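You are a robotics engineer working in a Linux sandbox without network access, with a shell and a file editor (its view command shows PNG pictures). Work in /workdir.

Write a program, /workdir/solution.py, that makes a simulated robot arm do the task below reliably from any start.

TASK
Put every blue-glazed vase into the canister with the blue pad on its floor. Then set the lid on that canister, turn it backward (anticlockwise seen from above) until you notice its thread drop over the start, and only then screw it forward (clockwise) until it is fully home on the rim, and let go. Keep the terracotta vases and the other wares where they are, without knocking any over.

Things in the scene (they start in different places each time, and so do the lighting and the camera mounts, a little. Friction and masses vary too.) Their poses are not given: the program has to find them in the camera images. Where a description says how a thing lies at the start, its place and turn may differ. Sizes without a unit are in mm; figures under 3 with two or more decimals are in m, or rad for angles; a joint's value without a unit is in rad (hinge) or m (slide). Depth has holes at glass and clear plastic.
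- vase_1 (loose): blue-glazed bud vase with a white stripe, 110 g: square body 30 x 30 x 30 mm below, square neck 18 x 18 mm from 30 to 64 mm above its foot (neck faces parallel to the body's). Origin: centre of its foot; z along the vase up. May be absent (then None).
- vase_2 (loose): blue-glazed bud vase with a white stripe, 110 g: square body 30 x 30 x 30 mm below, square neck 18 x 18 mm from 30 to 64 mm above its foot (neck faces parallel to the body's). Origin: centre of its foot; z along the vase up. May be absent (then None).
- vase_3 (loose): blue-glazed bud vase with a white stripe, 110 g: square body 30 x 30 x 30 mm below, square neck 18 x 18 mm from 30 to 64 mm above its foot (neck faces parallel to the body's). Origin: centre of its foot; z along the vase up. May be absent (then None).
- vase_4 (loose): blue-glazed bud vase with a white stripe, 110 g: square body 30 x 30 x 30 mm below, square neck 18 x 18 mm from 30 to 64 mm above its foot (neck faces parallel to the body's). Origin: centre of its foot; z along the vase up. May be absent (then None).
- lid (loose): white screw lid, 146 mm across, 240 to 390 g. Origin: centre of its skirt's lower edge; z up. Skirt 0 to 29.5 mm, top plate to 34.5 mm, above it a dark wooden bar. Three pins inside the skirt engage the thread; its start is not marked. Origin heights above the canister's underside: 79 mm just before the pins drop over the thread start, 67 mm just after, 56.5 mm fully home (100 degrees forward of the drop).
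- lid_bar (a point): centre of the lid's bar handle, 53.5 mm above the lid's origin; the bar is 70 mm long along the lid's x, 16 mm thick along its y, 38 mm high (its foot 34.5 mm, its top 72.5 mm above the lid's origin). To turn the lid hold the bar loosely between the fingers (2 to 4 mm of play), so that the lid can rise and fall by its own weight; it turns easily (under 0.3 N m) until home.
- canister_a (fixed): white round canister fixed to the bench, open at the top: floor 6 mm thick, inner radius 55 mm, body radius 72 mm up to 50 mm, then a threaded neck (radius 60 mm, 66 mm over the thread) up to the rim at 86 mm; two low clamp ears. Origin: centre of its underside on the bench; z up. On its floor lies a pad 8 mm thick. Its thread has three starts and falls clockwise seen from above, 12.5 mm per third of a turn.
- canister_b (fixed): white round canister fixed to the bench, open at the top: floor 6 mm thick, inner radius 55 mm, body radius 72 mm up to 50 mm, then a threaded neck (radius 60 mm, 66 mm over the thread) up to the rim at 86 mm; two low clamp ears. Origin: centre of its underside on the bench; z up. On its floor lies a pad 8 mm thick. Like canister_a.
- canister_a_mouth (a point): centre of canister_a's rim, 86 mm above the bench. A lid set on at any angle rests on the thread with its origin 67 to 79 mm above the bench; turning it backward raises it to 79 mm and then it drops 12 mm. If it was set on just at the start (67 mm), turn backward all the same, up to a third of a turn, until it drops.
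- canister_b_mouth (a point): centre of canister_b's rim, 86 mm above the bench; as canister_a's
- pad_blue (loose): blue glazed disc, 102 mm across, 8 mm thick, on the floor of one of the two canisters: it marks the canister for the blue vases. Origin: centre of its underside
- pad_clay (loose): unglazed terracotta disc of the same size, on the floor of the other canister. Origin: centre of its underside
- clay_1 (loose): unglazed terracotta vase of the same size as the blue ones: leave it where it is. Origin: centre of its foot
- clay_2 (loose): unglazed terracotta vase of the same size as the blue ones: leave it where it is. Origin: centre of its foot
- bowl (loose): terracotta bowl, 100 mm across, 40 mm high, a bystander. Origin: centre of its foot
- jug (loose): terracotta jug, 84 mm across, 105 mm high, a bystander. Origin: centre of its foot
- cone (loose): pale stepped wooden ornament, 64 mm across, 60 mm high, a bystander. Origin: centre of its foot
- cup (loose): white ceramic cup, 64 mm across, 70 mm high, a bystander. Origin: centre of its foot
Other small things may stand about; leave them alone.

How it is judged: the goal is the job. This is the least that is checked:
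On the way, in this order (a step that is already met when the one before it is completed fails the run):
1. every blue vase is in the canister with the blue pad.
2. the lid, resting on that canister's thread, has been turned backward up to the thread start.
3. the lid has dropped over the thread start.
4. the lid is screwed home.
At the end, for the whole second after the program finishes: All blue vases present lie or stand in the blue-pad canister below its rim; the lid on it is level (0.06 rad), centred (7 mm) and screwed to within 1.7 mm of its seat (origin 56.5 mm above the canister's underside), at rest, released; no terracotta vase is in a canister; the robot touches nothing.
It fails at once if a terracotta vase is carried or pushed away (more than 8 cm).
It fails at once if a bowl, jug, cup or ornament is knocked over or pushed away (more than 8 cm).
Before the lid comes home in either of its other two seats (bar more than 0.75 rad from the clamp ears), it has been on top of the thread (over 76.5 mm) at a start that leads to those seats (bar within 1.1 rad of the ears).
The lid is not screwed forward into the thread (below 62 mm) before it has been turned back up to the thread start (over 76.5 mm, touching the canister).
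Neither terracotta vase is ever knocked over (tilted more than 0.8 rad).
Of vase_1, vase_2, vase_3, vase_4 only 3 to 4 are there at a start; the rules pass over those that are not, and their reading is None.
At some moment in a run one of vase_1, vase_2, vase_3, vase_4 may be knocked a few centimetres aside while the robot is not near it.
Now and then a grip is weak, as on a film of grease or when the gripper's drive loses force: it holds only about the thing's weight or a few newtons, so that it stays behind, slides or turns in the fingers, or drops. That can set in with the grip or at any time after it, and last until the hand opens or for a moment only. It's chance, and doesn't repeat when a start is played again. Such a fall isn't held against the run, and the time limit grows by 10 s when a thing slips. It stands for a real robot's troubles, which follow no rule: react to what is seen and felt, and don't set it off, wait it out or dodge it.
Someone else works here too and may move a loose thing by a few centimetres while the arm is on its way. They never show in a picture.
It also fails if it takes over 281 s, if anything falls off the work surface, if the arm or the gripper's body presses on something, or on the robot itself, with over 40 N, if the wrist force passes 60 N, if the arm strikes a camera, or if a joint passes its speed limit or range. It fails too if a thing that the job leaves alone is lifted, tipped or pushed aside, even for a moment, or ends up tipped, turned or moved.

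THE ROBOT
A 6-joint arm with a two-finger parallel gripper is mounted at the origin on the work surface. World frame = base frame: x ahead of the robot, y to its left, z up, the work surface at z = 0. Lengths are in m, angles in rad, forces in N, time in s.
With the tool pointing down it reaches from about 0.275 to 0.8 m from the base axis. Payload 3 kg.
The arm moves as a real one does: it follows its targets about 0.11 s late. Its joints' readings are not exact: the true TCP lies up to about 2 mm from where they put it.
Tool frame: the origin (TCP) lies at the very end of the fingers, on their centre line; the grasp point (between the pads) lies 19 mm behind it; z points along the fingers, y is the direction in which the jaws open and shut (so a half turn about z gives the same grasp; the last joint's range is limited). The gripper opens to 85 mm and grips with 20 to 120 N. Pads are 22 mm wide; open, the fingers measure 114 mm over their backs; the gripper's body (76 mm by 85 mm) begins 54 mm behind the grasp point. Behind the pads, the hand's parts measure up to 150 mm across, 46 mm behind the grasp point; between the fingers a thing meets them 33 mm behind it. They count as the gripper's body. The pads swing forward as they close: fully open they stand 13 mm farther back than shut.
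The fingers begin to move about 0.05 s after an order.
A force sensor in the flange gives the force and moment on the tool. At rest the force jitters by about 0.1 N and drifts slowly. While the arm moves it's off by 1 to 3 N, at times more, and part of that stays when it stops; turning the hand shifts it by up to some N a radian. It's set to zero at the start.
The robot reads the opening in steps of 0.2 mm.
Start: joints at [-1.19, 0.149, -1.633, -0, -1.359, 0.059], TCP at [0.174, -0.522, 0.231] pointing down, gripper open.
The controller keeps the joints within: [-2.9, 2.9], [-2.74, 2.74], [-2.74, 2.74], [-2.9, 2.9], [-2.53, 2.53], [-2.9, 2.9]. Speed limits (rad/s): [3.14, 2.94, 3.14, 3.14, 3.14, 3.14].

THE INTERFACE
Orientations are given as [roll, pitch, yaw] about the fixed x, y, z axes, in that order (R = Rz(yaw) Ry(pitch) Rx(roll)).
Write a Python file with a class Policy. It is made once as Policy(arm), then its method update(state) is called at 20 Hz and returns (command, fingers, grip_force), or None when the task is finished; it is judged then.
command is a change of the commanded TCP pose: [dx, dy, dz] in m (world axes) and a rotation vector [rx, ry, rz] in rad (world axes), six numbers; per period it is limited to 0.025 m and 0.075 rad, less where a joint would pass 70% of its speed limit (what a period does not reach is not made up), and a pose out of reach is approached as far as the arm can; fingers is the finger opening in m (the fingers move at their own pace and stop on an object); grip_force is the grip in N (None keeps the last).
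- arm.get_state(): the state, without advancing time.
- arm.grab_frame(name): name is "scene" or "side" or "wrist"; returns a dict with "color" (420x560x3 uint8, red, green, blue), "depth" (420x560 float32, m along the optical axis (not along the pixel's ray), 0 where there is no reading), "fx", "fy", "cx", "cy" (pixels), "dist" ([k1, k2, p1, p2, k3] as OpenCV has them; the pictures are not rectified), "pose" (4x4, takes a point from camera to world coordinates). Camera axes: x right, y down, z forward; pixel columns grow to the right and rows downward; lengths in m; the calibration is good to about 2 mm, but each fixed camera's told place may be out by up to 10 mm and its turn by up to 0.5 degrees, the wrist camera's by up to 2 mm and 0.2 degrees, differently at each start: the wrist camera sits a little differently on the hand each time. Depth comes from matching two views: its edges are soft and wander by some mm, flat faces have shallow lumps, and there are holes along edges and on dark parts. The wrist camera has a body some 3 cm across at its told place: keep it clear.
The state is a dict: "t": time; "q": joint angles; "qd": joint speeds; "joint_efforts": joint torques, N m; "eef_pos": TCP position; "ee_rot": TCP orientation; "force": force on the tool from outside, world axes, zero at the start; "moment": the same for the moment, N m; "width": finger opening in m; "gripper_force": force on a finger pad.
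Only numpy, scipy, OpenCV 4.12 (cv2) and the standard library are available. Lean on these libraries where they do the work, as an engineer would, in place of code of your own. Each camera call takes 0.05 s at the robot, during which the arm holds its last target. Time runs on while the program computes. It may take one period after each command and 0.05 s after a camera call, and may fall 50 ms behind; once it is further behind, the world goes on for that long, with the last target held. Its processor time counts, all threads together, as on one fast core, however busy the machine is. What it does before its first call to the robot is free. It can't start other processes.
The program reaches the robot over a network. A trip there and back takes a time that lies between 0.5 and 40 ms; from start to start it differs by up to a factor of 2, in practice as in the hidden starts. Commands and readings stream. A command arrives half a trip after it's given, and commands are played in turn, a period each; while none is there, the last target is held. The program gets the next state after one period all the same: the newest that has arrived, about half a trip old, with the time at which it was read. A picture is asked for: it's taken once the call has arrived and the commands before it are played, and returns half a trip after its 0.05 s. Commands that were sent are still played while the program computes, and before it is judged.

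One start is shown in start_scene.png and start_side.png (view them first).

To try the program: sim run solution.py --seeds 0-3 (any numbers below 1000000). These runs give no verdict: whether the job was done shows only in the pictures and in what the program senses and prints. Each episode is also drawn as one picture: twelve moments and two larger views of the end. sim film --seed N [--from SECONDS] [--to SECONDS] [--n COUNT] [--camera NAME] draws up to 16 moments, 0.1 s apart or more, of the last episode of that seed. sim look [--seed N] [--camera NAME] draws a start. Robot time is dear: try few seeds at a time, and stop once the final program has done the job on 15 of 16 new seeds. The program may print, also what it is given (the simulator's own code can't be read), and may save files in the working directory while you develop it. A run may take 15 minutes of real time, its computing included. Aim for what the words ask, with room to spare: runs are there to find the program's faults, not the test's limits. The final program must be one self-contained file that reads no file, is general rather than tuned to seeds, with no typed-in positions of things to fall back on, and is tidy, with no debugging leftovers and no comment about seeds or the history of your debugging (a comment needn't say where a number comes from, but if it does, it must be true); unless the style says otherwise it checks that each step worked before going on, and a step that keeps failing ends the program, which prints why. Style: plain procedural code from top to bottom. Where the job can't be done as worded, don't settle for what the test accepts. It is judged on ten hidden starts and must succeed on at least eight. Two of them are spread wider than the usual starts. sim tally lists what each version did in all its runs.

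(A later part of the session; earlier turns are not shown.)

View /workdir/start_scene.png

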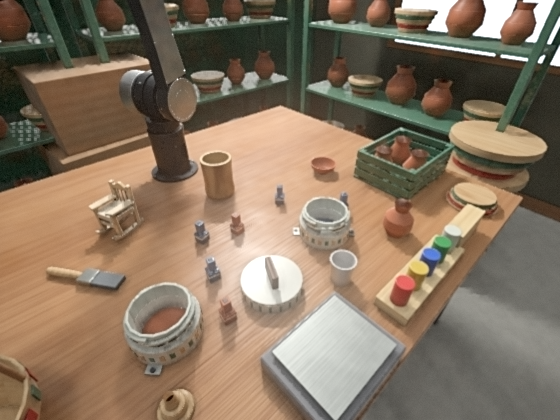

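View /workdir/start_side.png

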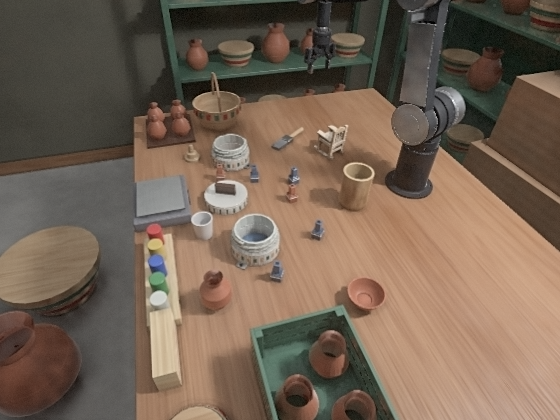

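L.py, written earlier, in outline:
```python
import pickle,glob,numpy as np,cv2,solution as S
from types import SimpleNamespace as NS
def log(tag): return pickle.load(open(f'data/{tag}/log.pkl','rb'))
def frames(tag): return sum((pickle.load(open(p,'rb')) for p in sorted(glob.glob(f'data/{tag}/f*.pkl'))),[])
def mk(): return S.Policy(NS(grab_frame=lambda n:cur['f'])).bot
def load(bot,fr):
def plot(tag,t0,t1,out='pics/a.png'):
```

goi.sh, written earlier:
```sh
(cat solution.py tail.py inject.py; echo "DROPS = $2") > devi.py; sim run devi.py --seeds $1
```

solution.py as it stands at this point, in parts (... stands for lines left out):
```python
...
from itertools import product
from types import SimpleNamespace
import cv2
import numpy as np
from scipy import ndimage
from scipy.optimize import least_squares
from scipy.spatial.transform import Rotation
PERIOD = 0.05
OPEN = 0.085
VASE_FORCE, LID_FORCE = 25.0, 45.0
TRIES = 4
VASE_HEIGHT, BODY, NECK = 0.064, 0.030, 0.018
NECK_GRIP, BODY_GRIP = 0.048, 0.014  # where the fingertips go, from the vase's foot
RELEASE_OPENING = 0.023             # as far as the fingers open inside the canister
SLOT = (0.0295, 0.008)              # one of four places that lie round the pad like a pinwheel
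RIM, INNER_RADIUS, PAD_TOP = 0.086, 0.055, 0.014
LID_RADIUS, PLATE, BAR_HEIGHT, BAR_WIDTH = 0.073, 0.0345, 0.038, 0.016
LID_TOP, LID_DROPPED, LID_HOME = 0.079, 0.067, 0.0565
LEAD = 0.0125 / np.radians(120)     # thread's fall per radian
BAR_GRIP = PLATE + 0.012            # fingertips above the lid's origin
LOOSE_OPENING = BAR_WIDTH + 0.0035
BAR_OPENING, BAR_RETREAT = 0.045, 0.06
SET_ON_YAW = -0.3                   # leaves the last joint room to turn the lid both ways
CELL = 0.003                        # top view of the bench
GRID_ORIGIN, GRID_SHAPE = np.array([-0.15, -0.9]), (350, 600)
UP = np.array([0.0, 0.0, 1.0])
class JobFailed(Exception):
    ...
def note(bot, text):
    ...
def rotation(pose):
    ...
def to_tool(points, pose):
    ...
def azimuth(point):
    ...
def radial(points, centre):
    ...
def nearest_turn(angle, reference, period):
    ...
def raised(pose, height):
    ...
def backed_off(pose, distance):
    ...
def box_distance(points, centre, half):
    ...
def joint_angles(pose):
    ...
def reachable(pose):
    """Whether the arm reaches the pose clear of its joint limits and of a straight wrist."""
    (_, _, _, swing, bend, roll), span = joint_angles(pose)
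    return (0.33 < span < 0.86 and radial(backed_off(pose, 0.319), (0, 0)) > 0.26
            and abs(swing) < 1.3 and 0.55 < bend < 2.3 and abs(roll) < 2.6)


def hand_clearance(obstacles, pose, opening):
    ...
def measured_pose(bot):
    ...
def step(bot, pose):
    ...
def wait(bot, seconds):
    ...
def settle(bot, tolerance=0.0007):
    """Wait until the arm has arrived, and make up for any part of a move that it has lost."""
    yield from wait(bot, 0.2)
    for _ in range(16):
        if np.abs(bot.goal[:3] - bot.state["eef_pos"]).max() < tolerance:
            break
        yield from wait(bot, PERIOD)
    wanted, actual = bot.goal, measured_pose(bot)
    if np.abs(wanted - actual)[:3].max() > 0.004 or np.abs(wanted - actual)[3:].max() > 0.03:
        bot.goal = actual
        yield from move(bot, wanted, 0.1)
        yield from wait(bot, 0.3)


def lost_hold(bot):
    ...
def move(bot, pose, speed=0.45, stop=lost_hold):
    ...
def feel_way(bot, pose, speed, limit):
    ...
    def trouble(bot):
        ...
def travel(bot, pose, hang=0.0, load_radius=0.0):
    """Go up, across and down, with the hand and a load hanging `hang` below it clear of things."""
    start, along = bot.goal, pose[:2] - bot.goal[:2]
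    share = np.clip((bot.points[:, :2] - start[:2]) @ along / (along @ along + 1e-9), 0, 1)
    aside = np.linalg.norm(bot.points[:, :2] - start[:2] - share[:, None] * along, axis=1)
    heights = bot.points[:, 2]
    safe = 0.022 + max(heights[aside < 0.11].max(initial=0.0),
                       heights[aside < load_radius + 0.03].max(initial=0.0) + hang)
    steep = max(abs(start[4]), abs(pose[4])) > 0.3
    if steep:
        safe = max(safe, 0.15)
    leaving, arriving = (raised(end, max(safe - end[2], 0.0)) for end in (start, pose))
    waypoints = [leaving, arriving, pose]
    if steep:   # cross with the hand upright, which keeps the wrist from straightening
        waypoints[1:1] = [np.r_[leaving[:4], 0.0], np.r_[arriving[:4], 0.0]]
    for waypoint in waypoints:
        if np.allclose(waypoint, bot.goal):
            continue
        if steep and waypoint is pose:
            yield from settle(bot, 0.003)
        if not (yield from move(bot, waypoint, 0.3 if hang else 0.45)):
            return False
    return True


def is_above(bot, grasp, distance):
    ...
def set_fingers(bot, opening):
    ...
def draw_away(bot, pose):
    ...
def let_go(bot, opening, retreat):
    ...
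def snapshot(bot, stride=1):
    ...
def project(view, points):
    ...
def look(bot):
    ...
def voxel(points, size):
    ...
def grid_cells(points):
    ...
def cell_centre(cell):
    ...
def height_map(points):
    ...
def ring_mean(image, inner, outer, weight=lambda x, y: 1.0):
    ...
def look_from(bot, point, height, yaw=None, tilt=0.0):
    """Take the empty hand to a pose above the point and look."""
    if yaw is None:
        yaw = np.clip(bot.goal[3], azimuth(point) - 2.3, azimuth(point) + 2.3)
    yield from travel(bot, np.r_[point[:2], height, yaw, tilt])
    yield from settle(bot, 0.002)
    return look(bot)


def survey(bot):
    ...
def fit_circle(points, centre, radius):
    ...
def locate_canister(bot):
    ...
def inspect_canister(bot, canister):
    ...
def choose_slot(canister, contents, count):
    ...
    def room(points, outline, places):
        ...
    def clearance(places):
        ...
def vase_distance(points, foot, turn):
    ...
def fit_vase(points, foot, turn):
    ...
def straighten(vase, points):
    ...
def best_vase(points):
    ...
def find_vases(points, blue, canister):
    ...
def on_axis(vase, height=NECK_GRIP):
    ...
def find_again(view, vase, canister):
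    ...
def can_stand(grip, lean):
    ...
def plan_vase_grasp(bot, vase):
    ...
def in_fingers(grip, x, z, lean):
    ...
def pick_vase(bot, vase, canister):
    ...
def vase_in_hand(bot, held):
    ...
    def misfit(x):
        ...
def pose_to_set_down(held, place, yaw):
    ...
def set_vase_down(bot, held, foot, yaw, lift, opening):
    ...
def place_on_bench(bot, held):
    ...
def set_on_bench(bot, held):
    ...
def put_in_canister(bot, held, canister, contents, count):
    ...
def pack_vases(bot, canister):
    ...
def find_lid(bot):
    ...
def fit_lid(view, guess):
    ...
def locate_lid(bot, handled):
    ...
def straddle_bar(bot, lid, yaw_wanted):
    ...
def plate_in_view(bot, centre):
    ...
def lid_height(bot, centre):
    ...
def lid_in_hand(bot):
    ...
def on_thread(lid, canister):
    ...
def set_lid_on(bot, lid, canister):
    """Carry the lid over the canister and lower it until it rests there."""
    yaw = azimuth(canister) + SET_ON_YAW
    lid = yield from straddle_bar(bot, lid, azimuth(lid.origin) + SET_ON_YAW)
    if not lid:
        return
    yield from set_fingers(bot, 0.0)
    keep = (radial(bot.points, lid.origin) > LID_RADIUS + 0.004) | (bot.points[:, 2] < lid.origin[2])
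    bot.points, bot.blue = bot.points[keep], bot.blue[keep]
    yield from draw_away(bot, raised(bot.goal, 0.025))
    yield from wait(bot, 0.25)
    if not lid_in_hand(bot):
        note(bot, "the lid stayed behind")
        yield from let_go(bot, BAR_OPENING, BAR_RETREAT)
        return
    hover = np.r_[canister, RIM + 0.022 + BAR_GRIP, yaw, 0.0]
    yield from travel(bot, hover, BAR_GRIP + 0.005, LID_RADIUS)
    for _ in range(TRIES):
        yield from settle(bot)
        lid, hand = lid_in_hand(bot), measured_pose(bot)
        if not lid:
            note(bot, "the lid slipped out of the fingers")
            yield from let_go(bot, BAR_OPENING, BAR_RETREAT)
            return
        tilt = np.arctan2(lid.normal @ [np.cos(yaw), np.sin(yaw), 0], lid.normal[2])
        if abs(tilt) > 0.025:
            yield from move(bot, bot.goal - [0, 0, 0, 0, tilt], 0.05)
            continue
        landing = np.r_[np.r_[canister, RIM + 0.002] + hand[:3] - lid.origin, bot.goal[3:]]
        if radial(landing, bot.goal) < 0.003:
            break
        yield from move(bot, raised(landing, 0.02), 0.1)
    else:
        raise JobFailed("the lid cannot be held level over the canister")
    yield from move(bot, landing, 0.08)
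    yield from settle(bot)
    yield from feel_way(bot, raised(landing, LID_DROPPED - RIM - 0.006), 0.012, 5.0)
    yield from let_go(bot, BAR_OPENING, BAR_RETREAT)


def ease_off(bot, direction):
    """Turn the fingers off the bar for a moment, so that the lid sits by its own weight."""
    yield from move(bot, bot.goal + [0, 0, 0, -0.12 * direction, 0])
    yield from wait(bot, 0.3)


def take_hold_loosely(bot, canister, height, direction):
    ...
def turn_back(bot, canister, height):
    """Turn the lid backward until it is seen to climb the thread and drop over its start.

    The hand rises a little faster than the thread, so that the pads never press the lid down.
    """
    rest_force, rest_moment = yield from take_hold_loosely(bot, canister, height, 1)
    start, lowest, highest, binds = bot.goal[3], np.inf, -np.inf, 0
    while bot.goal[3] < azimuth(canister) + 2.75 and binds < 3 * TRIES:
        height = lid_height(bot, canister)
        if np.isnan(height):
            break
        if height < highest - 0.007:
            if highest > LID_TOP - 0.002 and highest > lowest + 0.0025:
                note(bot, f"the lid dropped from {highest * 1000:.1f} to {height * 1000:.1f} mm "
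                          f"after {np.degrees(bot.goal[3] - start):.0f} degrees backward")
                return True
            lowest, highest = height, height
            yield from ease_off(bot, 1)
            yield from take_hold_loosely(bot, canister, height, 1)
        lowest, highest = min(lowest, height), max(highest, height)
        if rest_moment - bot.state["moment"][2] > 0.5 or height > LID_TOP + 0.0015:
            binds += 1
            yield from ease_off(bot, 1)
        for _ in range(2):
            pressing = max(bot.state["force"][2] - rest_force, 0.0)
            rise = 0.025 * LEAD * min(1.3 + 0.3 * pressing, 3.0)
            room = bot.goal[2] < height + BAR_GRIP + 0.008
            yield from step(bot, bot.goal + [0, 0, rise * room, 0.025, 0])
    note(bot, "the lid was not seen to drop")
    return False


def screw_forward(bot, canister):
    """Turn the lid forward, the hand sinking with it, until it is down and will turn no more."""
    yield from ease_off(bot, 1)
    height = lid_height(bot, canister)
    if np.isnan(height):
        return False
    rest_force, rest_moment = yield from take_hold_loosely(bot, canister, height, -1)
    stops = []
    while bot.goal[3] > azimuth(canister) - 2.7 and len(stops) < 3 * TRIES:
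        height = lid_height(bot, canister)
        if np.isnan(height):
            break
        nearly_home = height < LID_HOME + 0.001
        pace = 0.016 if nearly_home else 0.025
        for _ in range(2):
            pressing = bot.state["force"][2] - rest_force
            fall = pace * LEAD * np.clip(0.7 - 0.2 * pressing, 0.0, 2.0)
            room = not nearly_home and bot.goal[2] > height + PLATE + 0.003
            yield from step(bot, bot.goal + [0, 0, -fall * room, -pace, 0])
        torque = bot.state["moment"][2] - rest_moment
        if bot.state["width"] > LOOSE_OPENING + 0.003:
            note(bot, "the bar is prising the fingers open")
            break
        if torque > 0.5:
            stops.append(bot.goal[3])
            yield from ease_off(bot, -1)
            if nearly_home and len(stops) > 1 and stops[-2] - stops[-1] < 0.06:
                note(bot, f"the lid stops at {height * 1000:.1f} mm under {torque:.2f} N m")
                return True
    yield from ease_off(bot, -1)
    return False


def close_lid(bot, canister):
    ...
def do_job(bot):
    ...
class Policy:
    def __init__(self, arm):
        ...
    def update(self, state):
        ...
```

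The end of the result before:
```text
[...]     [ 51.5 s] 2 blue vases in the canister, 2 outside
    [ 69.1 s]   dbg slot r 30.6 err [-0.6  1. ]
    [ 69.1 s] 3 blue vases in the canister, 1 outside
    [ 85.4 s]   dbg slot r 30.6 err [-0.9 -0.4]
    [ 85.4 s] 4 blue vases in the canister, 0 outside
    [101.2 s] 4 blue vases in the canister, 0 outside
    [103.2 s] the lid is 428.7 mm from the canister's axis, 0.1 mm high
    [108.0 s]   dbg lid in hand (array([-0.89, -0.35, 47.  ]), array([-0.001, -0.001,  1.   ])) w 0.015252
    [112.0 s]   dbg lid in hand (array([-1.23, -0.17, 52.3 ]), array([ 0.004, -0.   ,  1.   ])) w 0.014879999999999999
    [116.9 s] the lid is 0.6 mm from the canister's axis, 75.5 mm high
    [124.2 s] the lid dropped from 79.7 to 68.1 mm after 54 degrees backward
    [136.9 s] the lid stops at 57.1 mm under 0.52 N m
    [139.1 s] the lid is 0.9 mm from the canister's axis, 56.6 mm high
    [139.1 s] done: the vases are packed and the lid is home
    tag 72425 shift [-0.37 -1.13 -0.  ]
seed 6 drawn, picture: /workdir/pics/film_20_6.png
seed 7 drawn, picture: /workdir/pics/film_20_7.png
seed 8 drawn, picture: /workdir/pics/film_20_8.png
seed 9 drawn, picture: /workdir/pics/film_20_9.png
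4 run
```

```bash
cd /workdir; python3 - <<'E'
s=open('solution.py').read()
def rep(a,b):
    global s
    assert s.count(a)==1,a
    s=s.replace(a,b)
def between(a,b,new):
    global s
    i=s.index(a);j=s.index(b,i);s=s[:i]+new+s[j:]
rep("0.33 < span < 0.86 and radial(backed_off(pose, 0.319), (0, 0)) > 0.26","0.29 < span < 0.86 and radial(backed_off(pose, 0.319), (0, 0)) > 0.26")
rep("[:3].max() > 0.004 or np.abs(wanted - actual)[3:].max() > 0.03","[:3].max() > 0.01 or np.abs(wanted - actual)[3:].max() > 0.04")
rep('''    safe = 0.022 + max(heights[aside < 0.11].max(initial=0.0),
                       heights[aside < load_radius + 0.03].max(initial=0.0) + hang)''','''    safe = 0.022 + max(heights[aside < 0.11].max(initial=VASE_HEIGHT),
                       heights[aside < load_radius + 0.03].max(initial=VASE_HEIGHT) + hang)''')
rep('''    yield from travel(bot, np.r_[point[:2], height, yaw, tilt])
''','''    pose, tall = np.r_[point[:2], height, yaw, tilt], bot.points[bot.points[:, 2] > height - 0.03]
    while hand_clearance(tall, pose, OPEN) < 0.015:
        pose = raised(pose, 0.02)
    while joint_angles(pose)[1] > 0.85:
        pose[:2] *= 0.98
    yield from travel(bot, pose)
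''')
rep('''    lid = yield from straddle_bar(bot, lid, azimuth(lid.origin) + SET_ON_YAW)
''','''    tall = bot.points[bot.points[:, 2] > lid.origin[2] + 0.1]
    options = [option for option in lid.yaw + np.pi * np.arange(-2, 3)
               if abs(option - azimuth(lid.origin)) < 2.6]
    options.sort(key=lambda option: abs(option - bot.goal[3]))
    lid = yield from straddle_bar(bot, lid, max(options, key=lambda option: min(0.02, hand_clearance(
        tall, np.r_[lid.origin + BAR_GRIP * UP, option, 0.0], BAR_OPENING))))
''')
rep('''        if np.isnan(height):
            break
        if height < highest''','''        if np.isnan(height) or fingers_give_way(bot):
            break
        if height < highest''')
rep('''        if np.isnan(height):
            break
        nearly_home''','''        if np.isnan(height) or fingers_give_way(bot):
            break
        nearly_home''')
rep('''        if bot.state["width"] > LOOSE_OPENING + 0.003:
            note(bot, "the bar is prising the fingers open")
            break
''','')
rep('''    yield from ease_off(bot, -1)
    return False''','''    note(bot, "the lid was not felt to come home")
    yield from ease_off(bot, -1)
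    return False''')
rep('''def ease_off(''','''def fingers_give_way(bot):
    return bot.state["width"] > LOOSE_OPENING + 0.003


def ease_off(''')
open('solution.py','w').write(s)
E
python3 -c "
from L import *
import os
from scipy import ndimage
for tag in ('18252','90626','5328','72425','72718','75536'):
  bot=mk();out=[]
  for f in frames(tag):
    if f[0]=='look' and abs(f[3][4]+.28)<1e-6:
        load(bot,f);P=S.look(bot).points;y=f[3][3]
        c=f[3][:2]-(-0.028*np.array([np.cos(y),np.sin(y)])+.022*np.array([-np.sin(y),np.cos(y)]))
        P=P[(S.radial(P,c)<.051)&(P[:,2]>.026)];h=S.height_map(P);t,n=ndimage.label(h>.068);b=np.bincount(t.ravel())[1:]
        out.append((list(map(int,b)),int((h>0).sum()*9-(b>15).sum()*992),round(float(h.max()*1e3),1)))
  print(tag,out)
"; sh goi.sh 8 '{4:2.6,5:3.0,6:3.3}';  sh goi.sh 6 '{4:3.1,5:2.8,6:5.0}'
```

```text
18252 [([], 0, 0.0), ([36], -308, 80.9), ([42, 41], -517, 80.4), ([39, 43, 37], -717, 80.7), ([41, 37, 38], -906, 81.0)]
90626 [([], 0, 0.0), ([44], -272, 81.0), ([41, 38], -364, 80.2), ([41, 36, 41], -897, 80.9), ([41, 45, 43, 45], -935, 81.2), ([40, 36, 45, 39], -1196, 80.7)]
5328 [([], 0, 0.0), ([37], -326, 80.9), ([43, 39], -517, 80.5), ([46, 43, 40], -717, 81.2), ([38, 36, 36], -924, 80.6)]
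72425 [([], 0, 0.0), ([43], -236, 80.9), ([38, 44], -427, 80.7), ([47, 47, 41], -591, 80.9), ([37, 42, 37, 45], -926, 81.2), ([42, 43, 35, 40], -1151, 80.8)]
72718 [([], 0, 0.0), ([], 1584, 46.3), ([44], 1582, 80.8), ([43], 1339, 80.6), ([42], 1375, 80.7), ([43], 1438, 81.0), ([40, 42], 1310, 80.7), ([41, 40, 43], 1083, 80.6), ([47, 41, 43], 1209, 81.1)]
75536 [([], 0, 0.0), ([], 0, 0.0), ([], 0, 0.0), ([], 0, 0.0), ([42], -272, 80.2), ([38], -299, 80.8), ([37], -308, 80.5), ([40], -317, 80.3), ([38, 44], -436, 80.5), ([40, 38], -625, 80.3), ([46, 47, 44], -726, 80.5), ([36, 36, 45, 40], -1142, 80.3), ([39, 44, 40, 36], -1187, 80.3)]
seed 8: ran (139.87 s, 2.23 s of it while the program computed)
  peaks (forces smoothed over 0.04 s; joint_speed as a share of its limit): {'wrist_N': 13.83, 'joint_speed': 0.52}; upsets: ['vase_4 knocked at 16.1 s', 'vase_2 was moved 16 mm at 19.1 s']
  printed:
    [ 18.2 s] 0 blue vases in the canister, 3 outside
    [ 34.1 s]   dbg slot r 30.6 err [0.4 0.1]
    [ 34.1 s] 1 blue vases in the canister, 2 outside
    [ 49.5 s]   dbg slot r 30.6 err [-0.9  1.4]
    [ 49.5 s] 2 blue vases in the canister, 2 outside
    [ 64.6 s]   dbg slot r 30.6 err [-0.6  0.7]
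    [ 64.6 s] 3 blue vases in the canister, 0 outside
    [ 80.4 s] 3 blue vases in the canister, 0 outside
    [ 81.6 s] the lid is 223.6 mm from the canister's axis, -0.0 mm high
    [ 86.4 s]   dbg lid in hand (array([-1.36, -0.09, 47.24]), array([-0.001,  0.001,  1.   ])) w 0.015066
    INJECT drop 4 87.7 [ 0.548 -0.204  0.17 ]
    [ 88.9 s]   dbg lid in hand None w 0.0
    [ 88.9 s] the lid slipped out of the fingers
    [ 93.5 s] the lid is 159.9 mm from the canister's axis, -0.1 mm high
    [ 98.3 s]   dbg lid in hand (array([-0.77, -0.15, 47.24]), array([0.   , 0.002, 1.   ])) w 0.015066
    INJECT drop 5 99.9 [ 0.551 -0.053  0.166]
    [101.2 s]   dbg lid in hand None w 0.0
    [101.2 s] the lid slipped out of the fingers
    [103.5 s] the lid is 12.9 mm from the canister's axis, 69.6 mm high
    [107.7 s]   dbg lid in hand (array([ 0.4 , -3.62, 49.49]), array([ 0.04 , -0.057,  0.998])) w 0.015438
    [109.3 s]   dbg lid in hand (array([-0.16, -2.79, 49.58]), array([-0.022, -0.027,  0.999])) w 0.015252
    INJECT drop 6 109.6 [ 0.556 -0.015  0.149]
    [113.9 s] the lid is 1.3 mm from the canister's axis, 71.5 mm high
    [122.7 s] the lid dropped from 79.0 to 67.2 mm after 89 degrees backward
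    [136.2 s] the lid stops at 56.1 mm under 0.76 N m
    [138.4 s] the lid is 0.6 mm from the canister's axis, 56.3 mm high
    [138.4 s] done: the vases are packed and the lid is home
    tag 5328 shift [-0.04  0.15  0.  ]
seed 8 drawn, picture: /workdir/pics/film_21_8.png
1 run
seed 6: ran (154.0 s, 3.08 s of it while the program computed)
  peaks (forces smoothed over 0.04 s; joint_speed as a share of its limit): {'wrist_N': 9.75, 'joint_speed': 0.52}; upsets: ['vase_1 knocked at 25.6 s']
  printed:
    [ 18.3 s] 0 blue vases in the canister, 3 outside
    [ 34.1 s]   dbg slot r 30.6 err [-0.7  0.3]
    [ 34.1 s] 1 blue vases in the canister, 2 outside
    [ 49.9 s]   dbg slot r 30.6 err [-0.1  0.3]
    [ 49.9 s] 2 blue vases in the canister, 1 outside
    [ 66.6 s]   dbg slot r 30.6 err [-0.8  0.2]
    [ 66.6 s] 3 blue vases in the canister, 0 outside
    [ 80.7 s] 3 blue vases in the canister, 0 outside
    [ 82.5 s] the lid is 310.2 mm from the canister's axis, 0.1 mm high
    [ 88.9 s]   dbg lid in hand (array([-3.100e-01,  3.000e-02,  4.713e+01]), array([ 0.001, -0.002,  1.   ])) w 0.015066
    INJECT drop 4 90.6 [ 0.619 -0.166  0.165]
    [ 92.1 s]   dbg lid in hand None w 0.0
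    [ 92.1 s] the lid slipped out of the fingers
    [ 96.8 s] the lid is 193.6 mm from the canister's axis, 0.2 mm high
    [101.6 s]   dbg lid in hand (array([-1.54, -0.05, 47.14]), array([ 0.002, -0.002,  1.   ])) w 0.015066
    INJECT drop 5 103.0 [ 0.579 -0.083  0.165]
    [104.5 s]   dbg lid in hand None w 0.0
    [104.5 s] the lid slipped out of the fingers
    [152.4 s] giving up: the lid cannot be found
    tag 18252 shift [-0.19 -0.72 -0.  ]
seed 6 drawn, picture: /workdir/pics/film_22_6.png
1 run
```

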